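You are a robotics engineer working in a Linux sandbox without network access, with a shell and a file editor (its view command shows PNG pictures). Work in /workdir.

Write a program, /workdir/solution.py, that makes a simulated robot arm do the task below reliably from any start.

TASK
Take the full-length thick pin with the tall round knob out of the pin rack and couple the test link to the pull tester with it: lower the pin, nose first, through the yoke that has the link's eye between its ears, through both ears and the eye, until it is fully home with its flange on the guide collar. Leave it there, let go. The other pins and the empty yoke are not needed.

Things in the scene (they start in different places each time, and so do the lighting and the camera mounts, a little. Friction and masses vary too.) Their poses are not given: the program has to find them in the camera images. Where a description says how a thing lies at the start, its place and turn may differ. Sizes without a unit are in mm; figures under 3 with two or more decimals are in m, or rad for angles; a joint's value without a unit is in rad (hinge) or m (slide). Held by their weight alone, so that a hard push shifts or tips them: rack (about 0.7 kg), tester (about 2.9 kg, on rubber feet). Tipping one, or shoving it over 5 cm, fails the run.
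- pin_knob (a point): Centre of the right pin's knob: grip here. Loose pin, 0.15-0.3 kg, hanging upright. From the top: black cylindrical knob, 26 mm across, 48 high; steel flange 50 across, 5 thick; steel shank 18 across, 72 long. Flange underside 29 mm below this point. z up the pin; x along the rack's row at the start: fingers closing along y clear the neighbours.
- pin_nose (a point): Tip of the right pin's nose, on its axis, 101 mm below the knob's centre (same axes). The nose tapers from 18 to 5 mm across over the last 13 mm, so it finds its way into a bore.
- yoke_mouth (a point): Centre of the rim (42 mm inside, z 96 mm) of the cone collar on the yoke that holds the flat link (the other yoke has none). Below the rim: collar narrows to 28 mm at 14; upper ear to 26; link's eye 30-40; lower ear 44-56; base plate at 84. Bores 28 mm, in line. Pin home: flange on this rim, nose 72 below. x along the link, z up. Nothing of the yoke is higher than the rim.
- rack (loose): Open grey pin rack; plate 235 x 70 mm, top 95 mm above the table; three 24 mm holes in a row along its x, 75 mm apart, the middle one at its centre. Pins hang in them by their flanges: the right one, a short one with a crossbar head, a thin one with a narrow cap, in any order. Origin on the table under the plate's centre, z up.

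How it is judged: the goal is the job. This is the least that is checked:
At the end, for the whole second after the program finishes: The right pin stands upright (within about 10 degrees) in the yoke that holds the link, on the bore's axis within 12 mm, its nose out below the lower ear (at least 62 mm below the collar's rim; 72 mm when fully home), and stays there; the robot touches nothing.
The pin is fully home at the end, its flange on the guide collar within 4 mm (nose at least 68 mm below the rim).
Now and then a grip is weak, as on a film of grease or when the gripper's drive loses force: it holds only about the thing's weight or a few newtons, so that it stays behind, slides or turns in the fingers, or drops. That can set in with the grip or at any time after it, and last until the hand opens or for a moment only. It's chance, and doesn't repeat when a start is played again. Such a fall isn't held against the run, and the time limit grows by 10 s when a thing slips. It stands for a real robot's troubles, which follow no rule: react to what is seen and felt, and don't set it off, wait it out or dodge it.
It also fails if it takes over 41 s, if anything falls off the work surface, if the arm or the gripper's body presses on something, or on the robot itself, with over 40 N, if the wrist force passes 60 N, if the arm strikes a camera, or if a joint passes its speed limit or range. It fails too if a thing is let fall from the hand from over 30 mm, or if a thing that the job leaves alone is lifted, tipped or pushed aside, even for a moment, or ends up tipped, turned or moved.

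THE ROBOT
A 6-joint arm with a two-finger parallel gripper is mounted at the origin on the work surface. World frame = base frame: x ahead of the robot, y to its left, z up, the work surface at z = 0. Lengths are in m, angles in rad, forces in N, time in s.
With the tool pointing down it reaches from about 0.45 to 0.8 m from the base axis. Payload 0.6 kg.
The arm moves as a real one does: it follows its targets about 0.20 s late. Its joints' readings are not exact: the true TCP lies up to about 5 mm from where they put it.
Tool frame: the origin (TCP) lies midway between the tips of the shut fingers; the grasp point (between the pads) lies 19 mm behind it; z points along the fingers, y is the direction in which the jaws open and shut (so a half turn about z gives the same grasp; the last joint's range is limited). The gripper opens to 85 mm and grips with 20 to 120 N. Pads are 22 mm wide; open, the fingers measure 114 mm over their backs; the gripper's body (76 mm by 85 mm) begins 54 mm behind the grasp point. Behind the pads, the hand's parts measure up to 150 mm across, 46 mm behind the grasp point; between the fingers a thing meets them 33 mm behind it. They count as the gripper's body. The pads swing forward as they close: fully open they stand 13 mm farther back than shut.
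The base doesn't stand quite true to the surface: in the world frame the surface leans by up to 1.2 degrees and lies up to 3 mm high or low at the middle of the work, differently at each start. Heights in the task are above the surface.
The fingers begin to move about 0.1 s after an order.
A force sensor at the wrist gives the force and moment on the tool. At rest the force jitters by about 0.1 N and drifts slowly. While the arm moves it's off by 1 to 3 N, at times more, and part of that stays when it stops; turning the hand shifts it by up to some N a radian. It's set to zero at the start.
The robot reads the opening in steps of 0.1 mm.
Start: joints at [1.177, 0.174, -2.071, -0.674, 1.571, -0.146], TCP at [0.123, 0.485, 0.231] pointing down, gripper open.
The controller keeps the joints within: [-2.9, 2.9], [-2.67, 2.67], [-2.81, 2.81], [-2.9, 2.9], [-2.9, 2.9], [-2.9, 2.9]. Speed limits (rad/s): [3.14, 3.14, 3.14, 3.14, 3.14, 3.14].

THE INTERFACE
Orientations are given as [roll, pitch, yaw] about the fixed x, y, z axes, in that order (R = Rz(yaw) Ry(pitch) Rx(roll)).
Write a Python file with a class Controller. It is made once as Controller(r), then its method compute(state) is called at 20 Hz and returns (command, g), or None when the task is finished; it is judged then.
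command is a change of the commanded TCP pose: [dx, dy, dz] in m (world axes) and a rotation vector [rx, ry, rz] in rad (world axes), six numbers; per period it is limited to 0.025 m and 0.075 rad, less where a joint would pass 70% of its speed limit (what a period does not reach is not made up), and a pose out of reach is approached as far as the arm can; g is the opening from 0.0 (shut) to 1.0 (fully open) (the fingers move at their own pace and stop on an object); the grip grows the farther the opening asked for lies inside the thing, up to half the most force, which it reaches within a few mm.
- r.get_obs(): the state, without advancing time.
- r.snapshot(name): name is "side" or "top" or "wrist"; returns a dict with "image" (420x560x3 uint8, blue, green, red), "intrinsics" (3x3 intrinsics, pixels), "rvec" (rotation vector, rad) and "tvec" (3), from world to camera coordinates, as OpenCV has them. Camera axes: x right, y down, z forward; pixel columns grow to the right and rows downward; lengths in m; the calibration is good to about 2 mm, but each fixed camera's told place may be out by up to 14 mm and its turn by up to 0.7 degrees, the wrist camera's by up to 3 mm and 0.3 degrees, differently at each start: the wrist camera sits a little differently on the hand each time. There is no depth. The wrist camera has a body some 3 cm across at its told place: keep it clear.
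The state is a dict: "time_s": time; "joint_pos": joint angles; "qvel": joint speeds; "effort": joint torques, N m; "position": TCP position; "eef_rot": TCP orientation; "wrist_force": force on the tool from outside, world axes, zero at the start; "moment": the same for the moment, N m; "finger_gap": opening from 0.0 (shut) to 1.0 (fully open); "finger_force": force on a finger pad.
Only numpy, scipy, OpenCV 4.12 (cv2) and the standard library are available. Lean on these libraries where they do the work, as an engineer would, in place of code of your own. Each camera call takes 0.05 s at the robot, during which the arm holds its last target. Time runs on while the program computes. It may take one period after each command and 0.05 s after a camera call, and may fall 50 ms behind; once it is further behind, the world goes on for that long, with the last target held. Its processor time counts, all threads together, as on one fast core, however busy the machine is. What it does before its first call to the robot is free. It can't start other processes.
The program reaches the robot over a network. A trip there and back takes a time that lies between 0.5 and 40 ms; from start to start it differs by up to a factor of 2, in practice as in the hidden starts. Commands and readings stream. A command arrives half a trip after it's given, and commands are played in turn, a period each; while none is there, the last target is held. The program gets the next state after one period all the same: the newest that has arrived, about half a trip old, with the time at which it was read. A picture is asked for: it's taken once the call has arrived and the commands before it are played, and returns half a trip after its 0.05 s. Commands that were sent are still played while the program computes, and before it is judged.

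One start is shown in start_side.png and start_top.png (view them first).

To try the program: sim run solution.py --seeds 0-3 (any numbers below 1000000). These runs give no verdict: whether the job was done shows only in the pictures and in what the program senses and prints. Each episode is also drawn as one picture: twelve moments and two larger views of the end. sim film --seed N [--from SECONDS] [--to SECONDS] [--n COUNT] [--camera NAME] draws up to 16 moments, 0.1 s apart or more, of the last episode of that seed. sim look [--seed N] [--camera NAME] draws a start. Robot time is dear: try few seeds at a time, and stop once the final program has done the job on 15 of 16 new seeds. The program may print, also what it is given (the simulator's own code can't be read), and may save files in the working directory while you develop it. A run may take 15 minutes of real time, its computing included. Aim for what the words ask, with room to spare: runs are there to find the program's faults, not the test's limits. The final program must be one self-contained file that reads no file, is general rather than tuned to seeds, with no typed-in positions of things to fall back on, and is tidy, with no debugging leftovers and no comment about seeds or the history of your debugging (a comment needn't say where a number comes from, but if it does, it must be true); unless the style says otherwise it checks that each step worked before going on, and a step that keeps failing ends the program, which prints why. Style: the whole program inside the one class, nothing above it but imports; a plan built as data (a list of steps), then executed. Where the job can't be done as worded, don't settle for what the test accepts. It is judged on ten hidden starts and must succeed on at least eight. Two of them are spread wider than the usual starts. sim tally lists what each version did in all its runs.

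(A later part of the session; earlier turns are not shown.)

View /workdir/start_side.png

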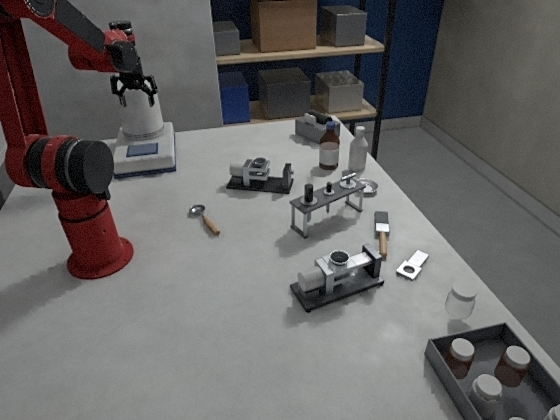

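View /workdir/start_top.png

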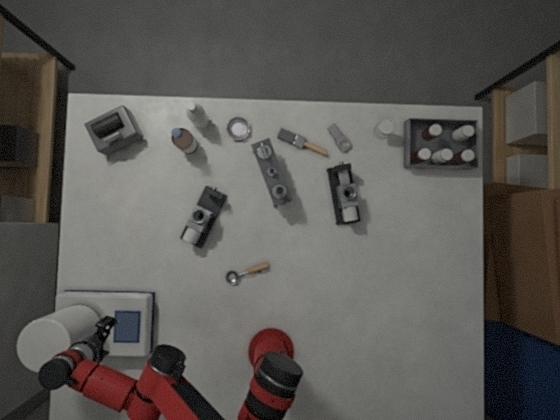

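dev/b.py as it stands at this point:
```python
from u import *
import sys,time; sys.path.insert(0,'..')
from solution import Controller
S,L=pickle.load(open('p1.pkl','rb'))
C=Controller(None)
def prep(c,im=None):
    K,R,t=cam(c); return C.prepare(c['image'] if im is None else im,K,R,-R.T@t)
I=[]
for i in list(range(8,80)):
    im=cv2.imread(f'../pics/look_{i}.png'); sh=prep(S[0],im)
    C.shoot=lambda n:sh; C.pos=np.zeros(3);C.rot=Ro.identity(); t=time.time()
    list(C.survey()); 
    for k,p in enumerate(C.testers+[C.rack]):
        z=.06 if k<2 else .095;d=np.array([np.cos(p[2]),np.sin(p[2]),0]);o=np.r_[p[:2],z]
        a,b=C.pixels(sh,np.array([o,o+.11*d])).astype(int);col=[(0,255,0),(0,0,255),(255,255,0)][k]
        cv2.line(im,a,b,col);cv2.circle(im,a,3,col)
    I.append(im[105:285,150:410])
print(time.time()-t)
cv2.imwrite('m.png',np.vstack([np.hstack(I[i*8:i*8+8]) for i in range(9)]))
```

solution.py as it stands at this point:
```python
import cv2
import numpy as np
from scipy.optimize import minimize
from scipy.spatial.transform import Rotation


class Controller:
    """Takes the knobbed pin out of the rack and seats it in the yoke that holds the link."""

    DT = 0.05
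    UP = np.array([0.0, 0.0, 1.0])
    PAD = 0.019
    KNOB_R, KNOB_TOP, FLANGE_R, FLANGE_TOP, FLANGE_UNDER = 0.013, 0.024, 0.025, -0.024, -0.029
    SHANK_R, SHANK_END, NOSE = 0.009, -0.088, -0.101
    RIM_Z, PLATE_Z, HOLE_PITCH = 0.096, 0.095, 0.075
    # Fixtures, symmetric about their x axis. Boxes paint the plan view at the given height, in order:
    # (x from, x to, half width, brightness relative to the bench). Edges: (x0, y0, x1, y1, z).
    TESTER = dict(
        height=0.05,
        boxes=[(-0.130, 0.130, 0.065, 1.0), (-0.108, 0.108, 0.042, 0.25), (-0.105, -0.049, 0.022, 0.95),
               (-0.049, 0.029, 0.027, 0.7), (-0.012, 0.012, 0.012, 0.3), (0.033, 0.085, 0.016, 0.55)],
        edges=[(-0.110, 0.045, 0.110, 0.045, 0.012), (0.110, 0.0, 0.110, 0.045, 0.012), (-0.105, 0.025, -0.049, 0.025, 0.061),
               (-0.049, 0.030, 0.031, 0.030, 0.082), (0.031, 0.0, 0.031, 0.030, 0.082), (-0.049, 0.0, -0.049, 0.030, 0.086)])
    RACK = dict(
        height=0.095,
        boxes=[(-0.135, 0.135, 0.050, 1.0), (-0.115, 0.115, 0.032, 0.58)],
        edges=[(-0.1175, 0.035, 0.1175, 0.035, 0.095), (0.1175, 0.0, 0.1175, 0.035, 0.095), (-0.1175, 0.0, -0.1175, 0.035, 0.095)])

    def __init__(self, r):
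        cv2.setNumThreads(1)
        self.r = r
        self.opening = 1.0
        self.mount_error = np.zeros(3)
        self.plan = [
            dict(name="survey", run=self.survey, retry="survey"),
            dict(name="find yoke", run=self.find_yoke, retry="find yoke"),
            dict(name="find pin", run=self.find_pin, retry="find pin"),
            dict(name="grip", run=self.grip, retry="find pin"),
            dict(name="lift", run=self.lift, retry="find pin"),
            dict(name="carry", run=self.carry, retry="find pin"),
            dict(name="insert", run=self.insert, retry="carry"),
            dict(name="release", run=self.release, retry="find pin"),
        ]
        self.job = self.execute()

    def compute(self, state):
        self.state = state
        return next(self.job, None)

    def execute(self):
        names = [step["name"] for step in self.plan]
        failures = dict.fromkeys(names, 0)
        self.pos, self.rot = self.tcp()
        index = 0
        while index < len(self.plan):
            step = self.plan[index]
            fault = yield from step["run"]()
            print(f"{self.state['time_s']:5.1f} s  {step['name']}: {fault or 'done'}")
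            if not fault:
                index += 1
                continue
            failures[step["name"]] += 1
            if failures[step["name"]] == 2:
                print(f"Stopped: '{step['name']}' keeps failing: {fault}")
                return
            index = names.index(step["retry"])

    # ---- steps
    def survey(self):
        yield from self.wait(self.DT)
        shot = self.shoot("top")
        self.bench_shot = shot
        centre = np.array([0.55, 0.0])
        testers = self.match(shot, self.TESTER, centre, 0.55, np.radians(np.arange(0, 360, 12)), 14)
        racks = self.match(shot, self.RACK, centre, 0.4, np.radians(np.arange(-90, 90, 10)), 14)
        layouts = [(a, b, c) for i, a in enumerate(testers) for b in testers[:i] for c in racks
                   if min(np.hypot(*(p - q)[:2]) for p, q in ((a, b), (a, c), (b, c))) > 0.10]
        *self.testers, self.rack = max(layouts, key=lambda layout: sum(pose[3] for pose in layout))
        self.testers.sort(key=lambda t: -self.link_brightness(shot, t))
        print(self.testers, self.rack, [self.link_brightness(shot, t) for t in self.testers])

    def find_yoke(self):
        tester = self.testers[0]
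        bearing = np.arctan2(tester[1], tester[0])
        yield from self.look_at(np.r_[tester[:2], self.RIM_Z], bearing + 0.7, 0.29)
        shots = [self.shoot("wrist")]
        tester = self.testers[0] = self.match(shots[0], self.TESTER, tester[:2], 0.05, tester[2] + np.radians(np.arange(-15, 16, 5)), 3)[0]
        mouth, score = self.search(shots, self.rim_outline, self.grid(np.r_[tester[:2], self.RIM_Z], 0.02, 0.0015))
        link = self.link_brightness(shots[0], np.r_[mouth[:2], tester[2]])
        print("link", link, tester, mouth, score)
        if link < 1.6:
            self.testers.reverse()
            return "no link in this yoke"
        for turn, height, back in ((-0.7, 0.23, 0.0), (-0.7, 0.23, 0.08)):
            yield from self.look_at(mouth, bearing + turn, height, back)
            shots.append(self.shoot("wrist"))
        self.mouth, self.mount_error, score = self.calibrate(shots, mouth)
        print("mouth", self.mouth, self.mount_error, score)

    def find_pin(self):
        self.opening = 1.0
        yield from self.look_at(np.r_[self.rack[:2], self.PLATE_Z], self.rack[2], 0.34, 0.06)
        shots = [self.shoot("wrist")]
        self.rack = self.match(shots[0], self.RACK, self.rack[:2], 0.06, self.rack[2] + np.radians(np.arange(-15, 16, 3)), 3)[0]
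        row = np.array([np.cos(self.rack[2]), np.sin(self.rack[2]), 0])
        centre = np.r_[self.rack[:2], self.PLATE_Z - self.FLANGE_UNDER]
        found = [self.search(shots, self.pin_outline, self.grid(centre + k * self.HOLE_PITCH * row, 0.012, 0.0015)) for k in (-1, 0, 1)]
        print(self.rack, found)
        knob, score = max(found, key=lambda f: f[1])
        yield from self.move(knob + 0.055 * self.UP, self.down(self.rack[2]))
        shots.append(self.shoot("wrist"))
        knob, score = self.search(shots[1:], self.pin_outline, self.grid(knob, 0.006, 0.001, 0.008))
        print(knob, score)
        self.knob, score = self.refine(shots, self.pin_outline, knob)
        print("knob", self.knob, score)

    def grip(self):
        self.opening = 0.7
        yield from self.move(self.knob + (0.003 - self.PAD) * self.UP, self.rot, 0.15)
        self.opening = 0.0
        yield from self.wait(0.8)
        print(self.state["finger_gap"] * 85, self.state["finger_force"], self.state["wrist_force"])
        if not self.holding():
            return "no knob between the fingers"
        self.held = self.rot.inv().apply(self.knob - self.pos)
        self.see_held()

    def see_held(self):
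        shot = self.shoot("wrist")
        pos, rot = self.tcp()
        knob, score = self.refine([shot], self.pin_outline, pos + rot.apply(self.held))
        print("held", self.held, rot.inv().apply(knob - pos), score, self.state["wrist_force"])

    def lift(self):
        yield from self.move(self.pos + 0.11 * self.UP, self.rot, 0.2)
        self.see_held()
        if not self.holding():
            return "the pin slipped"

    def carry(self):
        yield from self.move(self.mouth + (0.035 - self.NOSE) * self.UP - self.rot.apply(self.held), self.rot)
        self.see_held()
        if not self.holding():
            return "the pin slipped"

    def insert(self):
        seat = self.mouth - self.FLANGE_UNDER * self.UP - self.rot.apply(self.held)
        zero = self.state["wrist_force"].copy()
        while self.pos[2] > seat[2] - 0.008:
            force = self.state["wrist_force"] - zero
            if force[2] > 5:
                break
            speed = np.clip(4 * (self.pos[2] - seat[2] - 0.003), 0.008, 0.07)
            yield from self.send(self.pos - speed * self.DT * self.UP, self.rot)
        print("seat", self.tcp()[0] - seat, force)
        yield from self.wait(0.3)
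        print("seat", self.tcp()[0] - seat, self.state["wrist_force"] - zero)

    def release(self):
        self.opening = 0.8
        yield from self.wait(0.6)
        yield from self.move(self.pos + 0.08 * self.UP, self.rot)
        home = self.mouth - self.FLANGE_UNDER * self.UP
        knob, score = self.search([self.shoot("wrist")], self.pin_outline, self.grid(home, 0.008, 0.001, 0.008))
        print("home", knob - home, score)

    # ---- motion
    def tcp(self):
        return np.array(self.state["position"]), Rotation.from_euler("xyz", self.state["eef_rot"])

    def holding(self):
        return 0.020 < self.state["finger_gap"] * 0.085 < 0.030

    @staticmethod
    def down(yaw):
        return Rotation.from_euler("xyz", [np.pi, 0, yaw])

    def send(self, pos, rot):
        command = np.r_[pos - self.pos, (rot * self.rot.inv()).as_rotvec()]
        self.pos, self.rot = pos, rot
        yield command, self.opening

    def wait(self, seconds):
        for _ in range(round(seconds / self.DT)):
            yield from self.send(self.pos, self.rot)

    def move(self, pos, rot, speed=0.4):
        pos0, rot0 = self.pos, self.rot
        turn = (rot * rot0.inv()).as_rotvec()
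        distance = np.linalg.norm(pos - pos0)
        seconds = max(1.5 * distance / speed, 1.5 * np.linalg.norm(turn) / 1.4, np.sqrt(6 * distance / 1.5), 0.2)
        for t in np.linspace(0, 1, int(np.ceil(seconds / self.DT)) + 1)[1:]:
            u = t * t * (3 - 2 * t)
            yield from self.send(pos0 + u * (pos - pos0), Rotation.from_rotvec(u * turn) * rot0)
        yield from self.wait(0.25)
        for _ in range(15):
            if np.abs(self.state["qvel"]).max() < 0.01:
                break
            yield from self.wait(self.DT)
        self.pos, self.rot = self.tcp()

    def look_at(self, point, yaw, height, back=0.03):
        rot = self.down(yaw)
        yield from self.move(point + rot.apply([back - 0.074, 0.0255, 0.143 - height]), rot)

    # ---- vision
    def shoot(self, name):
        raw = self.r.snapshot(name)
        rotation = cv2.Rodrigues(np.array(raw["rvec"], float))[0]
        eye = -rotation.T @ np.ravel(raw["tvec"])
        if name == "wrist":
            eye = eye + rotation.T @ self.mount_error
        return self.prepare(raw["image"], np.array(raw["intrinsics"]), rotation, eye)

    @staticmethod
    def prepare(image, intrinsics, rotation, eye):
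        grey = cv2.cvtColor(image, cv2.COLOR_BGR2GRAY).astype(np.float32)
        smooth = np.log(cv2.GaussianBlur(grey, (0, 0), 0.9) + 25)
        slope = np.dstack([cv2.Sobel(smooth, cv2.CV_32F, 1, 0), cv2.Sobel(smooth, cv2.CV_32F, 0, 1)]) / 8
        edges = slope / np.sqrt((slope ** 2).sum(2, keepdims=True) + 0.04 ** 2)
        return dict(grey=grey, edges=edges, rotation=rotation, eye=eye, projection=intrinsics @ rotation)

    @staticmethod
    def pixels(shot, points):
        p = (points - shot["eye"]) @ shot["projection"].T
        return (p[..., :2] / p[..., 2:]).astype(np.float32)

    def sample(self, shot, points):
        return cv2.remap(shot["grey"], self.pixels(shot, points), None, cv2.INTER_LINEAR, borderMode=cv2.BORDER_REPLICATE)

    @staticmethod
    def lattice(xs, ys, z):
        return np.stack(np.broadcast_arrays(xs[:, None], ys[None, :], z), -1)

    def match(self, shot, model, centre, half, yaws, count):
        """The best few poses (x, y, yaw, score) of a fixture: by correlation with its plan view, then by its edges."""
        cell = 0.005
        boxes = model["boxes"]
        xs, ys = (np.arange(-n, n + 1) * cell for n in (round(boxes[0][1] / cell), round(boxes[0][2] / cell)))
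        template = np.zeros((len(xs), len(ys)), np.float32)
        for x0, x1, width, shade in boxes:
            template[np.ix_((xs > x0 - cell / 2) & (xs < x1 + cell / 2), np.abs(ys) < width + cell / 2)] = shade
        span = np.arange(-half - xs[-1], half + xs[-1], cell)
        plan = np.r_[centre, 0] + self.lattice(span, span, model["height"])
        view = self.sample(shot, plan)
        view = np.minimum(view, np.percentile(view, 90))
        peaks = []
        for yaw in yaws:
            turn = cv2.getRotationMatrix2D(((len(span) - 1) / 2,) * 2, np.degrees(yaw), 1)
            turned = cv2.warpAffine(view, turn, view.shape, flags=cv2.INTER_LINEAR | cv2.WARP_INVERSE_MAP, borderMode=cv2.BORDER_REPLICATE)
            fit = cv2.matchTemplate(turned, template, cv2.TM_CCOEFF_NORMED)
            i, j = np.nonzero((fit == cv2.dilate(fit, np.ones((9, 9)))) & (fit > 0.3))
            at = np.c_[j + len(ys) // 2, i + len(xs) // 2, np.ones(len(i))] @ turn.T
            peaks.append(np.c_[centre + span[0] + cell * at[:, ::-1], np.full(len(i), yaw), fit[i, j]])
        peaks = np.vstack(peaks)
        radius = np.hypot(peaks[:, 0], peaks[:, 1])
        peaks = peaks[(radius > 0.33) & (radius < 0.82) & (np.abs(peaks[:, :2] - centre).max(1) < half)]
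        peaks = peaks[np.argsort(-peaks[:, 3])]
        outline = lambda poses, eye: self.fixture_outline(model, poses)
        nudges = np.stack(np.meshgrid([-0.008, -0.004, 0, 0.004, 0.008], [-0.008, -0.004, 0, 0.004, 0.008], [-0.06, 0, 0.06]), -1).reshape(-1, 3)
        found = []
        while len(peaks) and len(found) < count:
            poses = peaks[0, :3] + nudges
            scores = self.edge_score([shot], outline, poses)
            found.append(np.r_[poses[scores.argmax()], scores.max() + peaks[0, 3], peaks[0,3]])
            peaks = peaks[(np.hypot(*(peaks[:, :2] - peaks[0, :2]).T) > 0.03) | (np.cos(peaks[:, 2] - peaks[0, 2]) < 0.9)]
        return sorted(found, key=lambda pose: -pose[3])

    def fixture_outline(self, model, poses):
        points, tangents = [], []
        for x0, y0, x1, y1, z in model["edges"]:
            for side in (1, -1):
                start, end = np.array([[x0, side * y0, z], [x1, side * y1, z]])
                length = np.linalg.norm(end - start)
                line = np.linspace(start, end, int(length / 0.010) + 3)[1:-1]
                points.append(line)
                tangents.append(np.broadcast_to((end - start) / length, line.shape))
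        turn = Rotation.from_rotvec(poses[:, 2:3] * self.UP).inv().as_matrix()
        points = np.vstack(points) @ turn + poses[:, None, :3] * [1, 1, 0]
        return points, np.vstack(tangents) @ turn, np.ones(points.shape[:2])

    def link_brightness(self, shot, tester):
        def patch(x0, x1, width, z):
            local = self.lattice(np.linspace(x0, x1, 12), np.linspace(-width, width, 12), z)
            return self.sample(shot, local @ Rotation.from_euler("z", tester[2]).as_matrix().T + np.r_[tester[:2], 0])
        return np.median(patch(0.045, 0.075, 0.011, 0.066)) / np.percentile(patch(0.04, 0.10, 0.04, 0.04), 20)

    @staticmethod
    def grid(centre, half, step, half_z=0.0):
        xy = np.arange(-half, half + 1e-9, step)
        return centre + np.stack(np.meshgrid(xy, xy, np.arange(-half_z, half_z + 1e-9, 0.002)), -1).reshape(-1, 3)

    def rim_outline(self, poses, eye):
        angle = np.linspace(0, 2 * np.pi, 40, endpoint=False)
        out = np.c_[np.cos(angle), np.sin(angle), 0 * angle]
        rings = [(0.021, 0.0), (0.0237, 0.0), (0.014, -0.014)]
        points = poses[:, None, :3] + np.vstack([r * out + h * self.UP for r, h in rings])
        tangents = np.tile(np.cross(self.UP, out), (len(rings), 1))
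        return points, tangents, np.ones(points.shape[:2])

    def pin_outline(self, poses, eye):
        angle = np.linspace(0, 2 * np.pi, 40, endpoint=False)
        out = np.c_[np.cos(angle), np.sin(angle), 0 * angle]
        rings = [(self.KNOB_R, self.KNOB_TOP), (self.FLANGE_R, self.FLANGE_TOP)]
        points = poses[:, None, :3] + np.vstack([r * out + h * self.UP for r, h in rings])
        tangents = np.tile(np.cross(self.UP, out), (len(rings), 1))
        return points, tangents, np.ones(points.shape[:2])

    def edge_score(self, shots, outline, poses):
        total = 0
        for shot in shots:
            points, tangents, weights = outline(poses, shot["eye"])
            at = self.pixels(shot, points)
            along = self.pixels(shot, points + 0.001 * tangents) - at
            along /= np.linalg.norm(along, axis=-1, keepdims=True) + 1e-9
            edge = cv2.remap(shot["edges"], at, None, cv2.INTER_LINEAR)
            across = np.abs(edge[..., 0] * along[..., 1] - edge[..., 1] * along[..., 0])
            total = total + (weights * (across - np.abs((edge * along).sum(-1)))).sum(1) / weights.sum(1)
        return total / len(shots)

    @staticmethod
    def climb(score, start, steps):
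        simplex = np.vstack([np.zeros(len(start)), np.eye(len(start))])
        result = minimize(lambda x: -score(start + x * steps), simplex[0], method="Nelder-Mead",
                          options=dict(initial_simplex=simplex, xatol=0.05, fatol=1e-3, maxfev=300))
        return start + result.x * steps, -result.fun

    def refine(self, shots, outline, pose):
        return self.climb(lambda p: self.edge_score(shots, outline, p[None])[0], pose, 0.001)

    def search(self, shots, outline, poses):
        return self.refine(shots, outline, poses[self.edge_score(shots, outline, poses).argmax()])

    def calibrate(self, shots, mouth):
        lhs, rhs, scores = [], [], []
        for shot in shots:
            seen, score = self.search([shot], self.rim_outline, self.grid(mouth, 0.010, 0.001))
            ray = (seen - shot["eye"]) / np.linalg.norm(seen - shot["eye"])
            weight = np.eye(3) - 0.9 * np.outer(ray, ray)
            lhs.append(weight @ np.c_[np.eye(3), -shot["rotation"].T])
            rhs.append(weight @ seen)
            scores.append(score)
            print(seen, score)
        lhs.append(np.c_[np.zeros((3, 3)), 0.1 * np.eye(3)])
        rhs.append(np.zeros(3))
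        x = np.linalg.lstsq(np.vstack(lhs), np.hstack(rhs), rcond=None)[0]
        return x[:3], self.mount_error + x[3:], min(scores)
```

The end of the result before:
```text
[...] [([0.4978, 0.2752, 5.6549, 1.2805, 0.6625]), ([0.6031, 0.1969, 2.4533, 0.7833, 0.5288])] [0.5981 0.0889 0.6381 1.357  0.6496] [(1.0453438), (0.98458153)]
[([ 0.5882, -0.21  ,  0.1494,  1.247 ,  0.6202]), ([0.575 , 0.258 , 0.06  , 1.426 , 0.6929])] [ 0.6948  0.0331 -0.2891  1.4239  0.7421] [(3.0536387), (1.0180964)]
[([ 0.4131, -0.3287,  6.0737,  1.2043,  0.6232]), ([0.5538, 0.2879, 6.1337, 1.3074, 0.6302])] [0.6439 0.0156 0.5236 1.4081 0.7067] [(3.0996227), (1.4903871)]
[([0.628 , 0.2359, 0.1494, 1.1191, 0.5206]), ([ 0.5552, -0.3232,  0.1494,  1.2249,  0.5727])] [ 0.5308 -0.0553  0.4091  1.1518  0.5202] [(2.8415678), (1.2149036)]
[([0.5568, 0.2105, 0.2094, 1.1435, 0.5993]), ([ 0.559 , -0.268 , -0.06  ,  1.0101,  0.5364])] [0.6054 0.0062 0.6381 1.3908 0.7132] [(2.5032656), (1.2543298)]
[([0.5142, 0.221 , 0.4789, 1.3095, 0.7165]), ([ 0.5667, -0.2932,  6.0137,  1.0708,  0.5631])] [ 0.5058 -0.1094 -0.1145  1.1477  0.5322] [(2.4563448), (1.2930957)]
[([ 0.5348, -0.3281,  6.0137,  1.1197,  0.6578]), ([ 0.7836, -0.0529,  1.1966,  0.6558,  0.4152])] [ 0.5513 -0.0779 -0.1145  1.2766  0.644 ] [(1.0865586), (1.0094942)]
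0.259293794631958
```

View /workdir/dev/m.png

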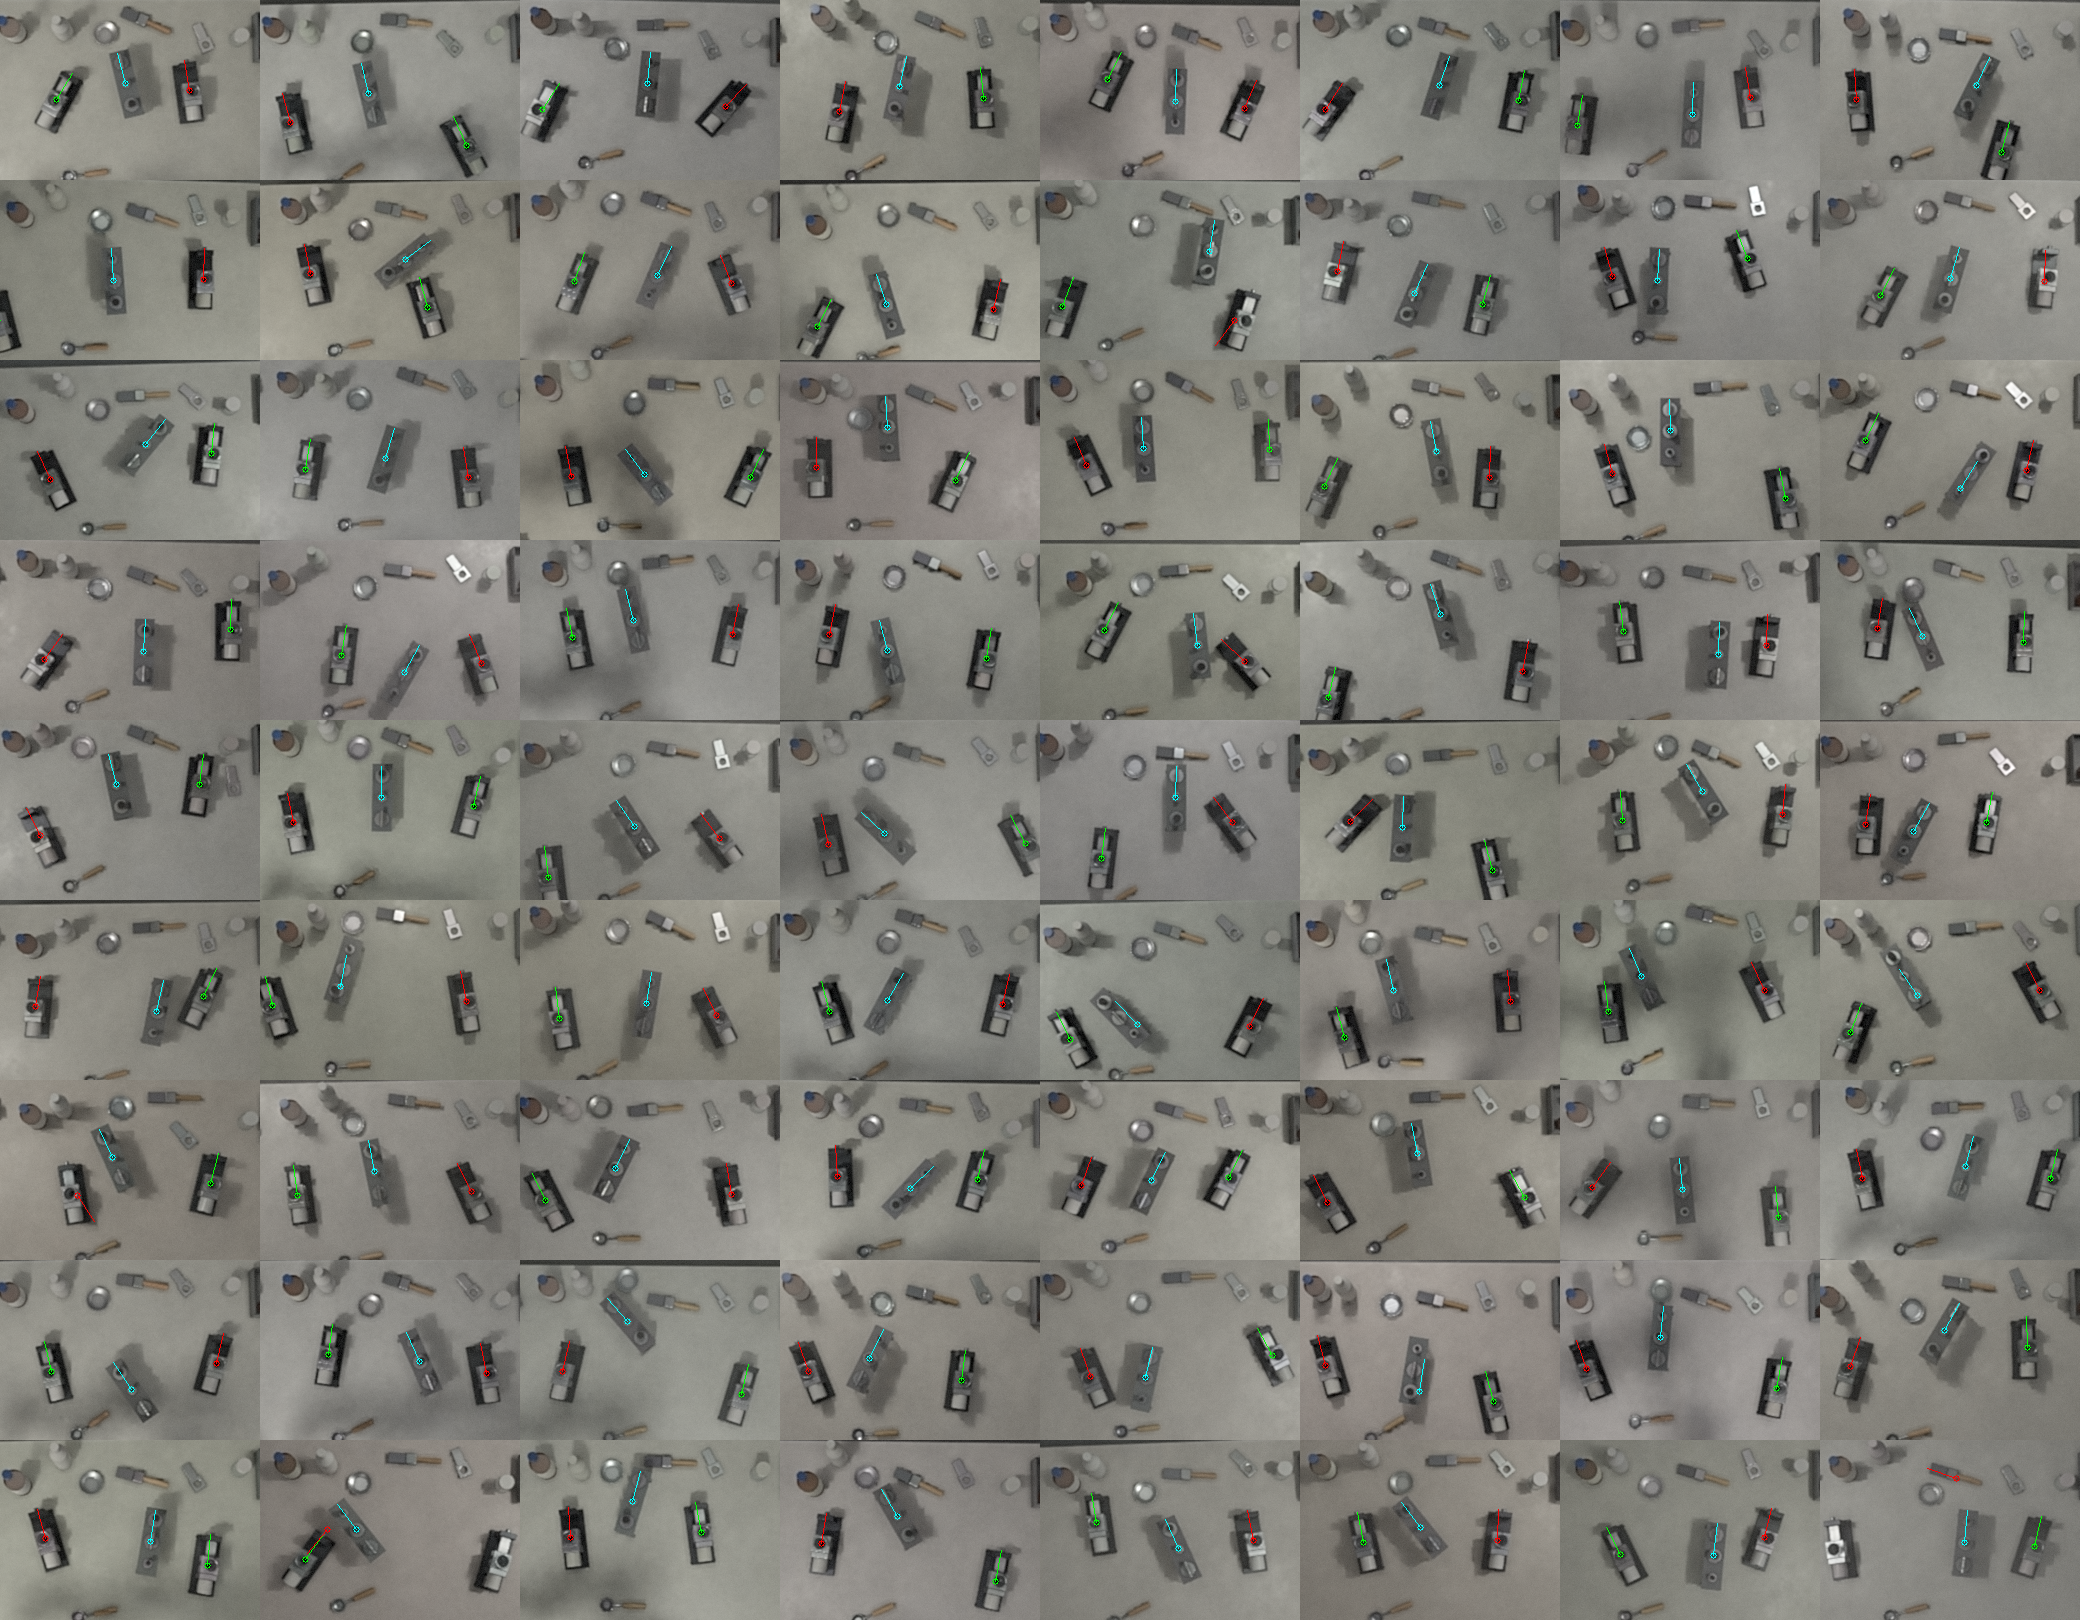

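```bash
cd /workdir; cat > dev/edit2.py <<'E'
s=open('/workdir/solution.py').read()
def rep(a,b):
    global s
    assert a in s,a
    s=s.replace(a,b)
rep('''        boxes=[(-0.130, 0.130, 0.065, 1.0), (-0.108, 0.108, 0.042, 0.25), (-0.105, -0.049, 0.022, 0.95),
               (-0.049, 0.029, 0.027, 0.7), (-0.012, 0.012, 0.012, 0.3), (0.033, 0.085, 0.016, 0.55)],
''','''        boxes=[(-0.130, 0.130, 0.065), (-0.108, 0.108, 0.042), (-0.105, -0.049, 0.022),
               (-0.049, 0.029, 0.027), (-0.012, 0.012, 0.012), (0.033, 0.085, 0.016)],
        shades=[(1.0, 0.25, 0.95, 0.6, 0.3, 0.4), (1.0, 0.3, 1.0, 1.0, 0.3, 1.0)],
''')
rep('''        boxes=[(-0.135, 0.135, 0.050, 1.0), (-0.115, 0.115, 0.032, 0.58)],
''','''        boxes=[(-0.135, 0.135, 0.050), (-0.115, 0.115, 0.032)],
        shades=[(1.0, 0.6)],
''')
rep('''        template = np.zeros((len(xs), len(ys)), np.float32)
        for x0, x1, width, shade in boxes:
            template[np.ix_((xs > x0 - cell / 2) & (xs < x1 + cell / 2), np.abs(ys) < width + cell / 2)] = shade
''','''        regions = np.zeros((len(xs), len(ys)), int)
        for k, (x0, x1, width) in enumerate(boxes):
            regions[np.ix_((xs > x0 - cell / 2) & (xs < x1 + cell / 2), np.abs(ys) < width + cell / 2)] = k
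        templates = [np.float32(shades)[regions] for shades in model["shades"]]
''')
rep("np.percentile(view, 90))","np.percentile(view, 80))")
rep("fit = cv2.matchTemplate(turned, template, cv2.TM_CCOEFF_NORMED)","fit = np.max([cv2.matchTemplate(turned, template, cv2.TM_CCOEFF_NORMED) for template in templates], 0)")
rep('''np.meshgrid([-0.008, -0.004, 0, 0.004, 0.008], [-0.008, -0.004, 0, 0.004, 0.008], [-0.06, 0, 0.06])''','''np.meshgrid(np.arange(-8, 9) * 0.004, np.arange(-4, 5) * 0.003, np.arange(-2, 3) * 0.05)''')
rep("poses = peaks[0, :3] + nudges","poses = peaks[0, :3] + Rotation.from_rotvec(peaks[0, 2] * self.UP).apply(nudges)")
rep("scores.max() + peaks[0, 3], peaks[0,3]])","scores.max() + 0.5 * peaks[0, 3], peaks[0,3]])")
open('/workdir/solution.py','w').write(s)
E
python3 dev/edit2.py; cd dev;  python3 b.py | sed 's/array//g;s/np.float32//g' | tail -12
```

View /workdir/dev/m.png

```text
[([ 0.4079, -0.2474,  0.2094,  1.1534,  0.78  ]), ([0.552 , 0.3445, 0.2594, 1.02  , 0.6956])] [ 0.525   0.027  -0.1     0.75    0.5453] [(3.1412034), (1.0049486)]
[([ 0.4558, -0.3352,  6.0737,  0.998 ,  0.6827]), ([0.5369, 0.3447, 0.3189, 1.0226, 0.7153])] [ 0.6404  0.0781 -0.1245  1.0565  0.7509] [(3.782174), (1.0899307)]
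[([ 0.604 , -0.304 ,  0.    ,  0.9132,  0.6786]), ([0.5412, 0.3336, 5.9643, 0.8816, 0.6073])] [ 0.6625 -0.0083 -0.5236  1.2165  0.8132] [(2.2042193), (1.3174412)]
[([ 0.4668, -0.3028,  6.1237,  0.8804,  0.6147]), ([0.5728, 0.2753, 0.2594, 1.0659, 0.6914])] [ 0.5536 -0.0975 -0.1745  1.023   0.6812] [(3.1042264), (1.2204927)]
[([0.589 , 0.2103, 2.5133, 0.5588, 0.5558]), ([0.4959, 0.2778, 5.6549, 0.9749, 0.6862])] [0.5981 0.0889 0.6481 1.0509 0.6496] [(1.121508), (1.0593365)]
[([ 0.5894, -0.2119,  0.1094,  0.9732,  0.6252]), ([0.575 , 0.256 , 0.1   , 1.1407, 0.7203])] [ 0.6956  0.0346 -0.2991  1.0443  0.7421] [(3.120363), (0.9941527)]
[([ 0.4192, -0.3295,  6.0737,  0.9018,  0.6317]), ([0.5524, 0.2873, 6.1237, 0.9935, 0.6601])] [0.6439 0.0156 0.5236 1.0547 0.7068] [(3.0074387), (1.4936498)]
[([0.6274, 0.2348, 0.1594, 0.9028, 0.6206]), ([ 0.5527, -0.3229,  0.1594,  0.9376,  0.6012])] [ 0.5278 -0.0581  0.3991  0.8823  0.5202] [(2.8853593), (1.2650366)]
[([0.5596, 0.2122, 0.2094, 0.8747, 0.6259]), ([ 0.559 , -0.272 , -0.1   ,  0.8649,  0.555 ])] [0.6073 0.0079 0.6481 1.0782 0.7143] [(2.4828994), (1.4085852)]
[([0.5145, 0.2154, 0.4189, 0.9516, 0.7036]), ([ 0.5667, -0.2951,  5.9643,  0.9117,  0.5844])] [ 0.5058 -0.1094 -0.1245  0.8796  0.5318] [(2.5271137), (1.2793127)]
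[([ 0.5381, -0.3231,  5.9737,  0.8845,  0.6851]), ([ 0.7874, -0.048 ,  1.1472,  0.4539,  0.449 ])] [ 0.5518 -0.0789 -0.1245  0.9626  0.6471] [(1.0686126), (1.0140934)]
0.8081331253051758
```

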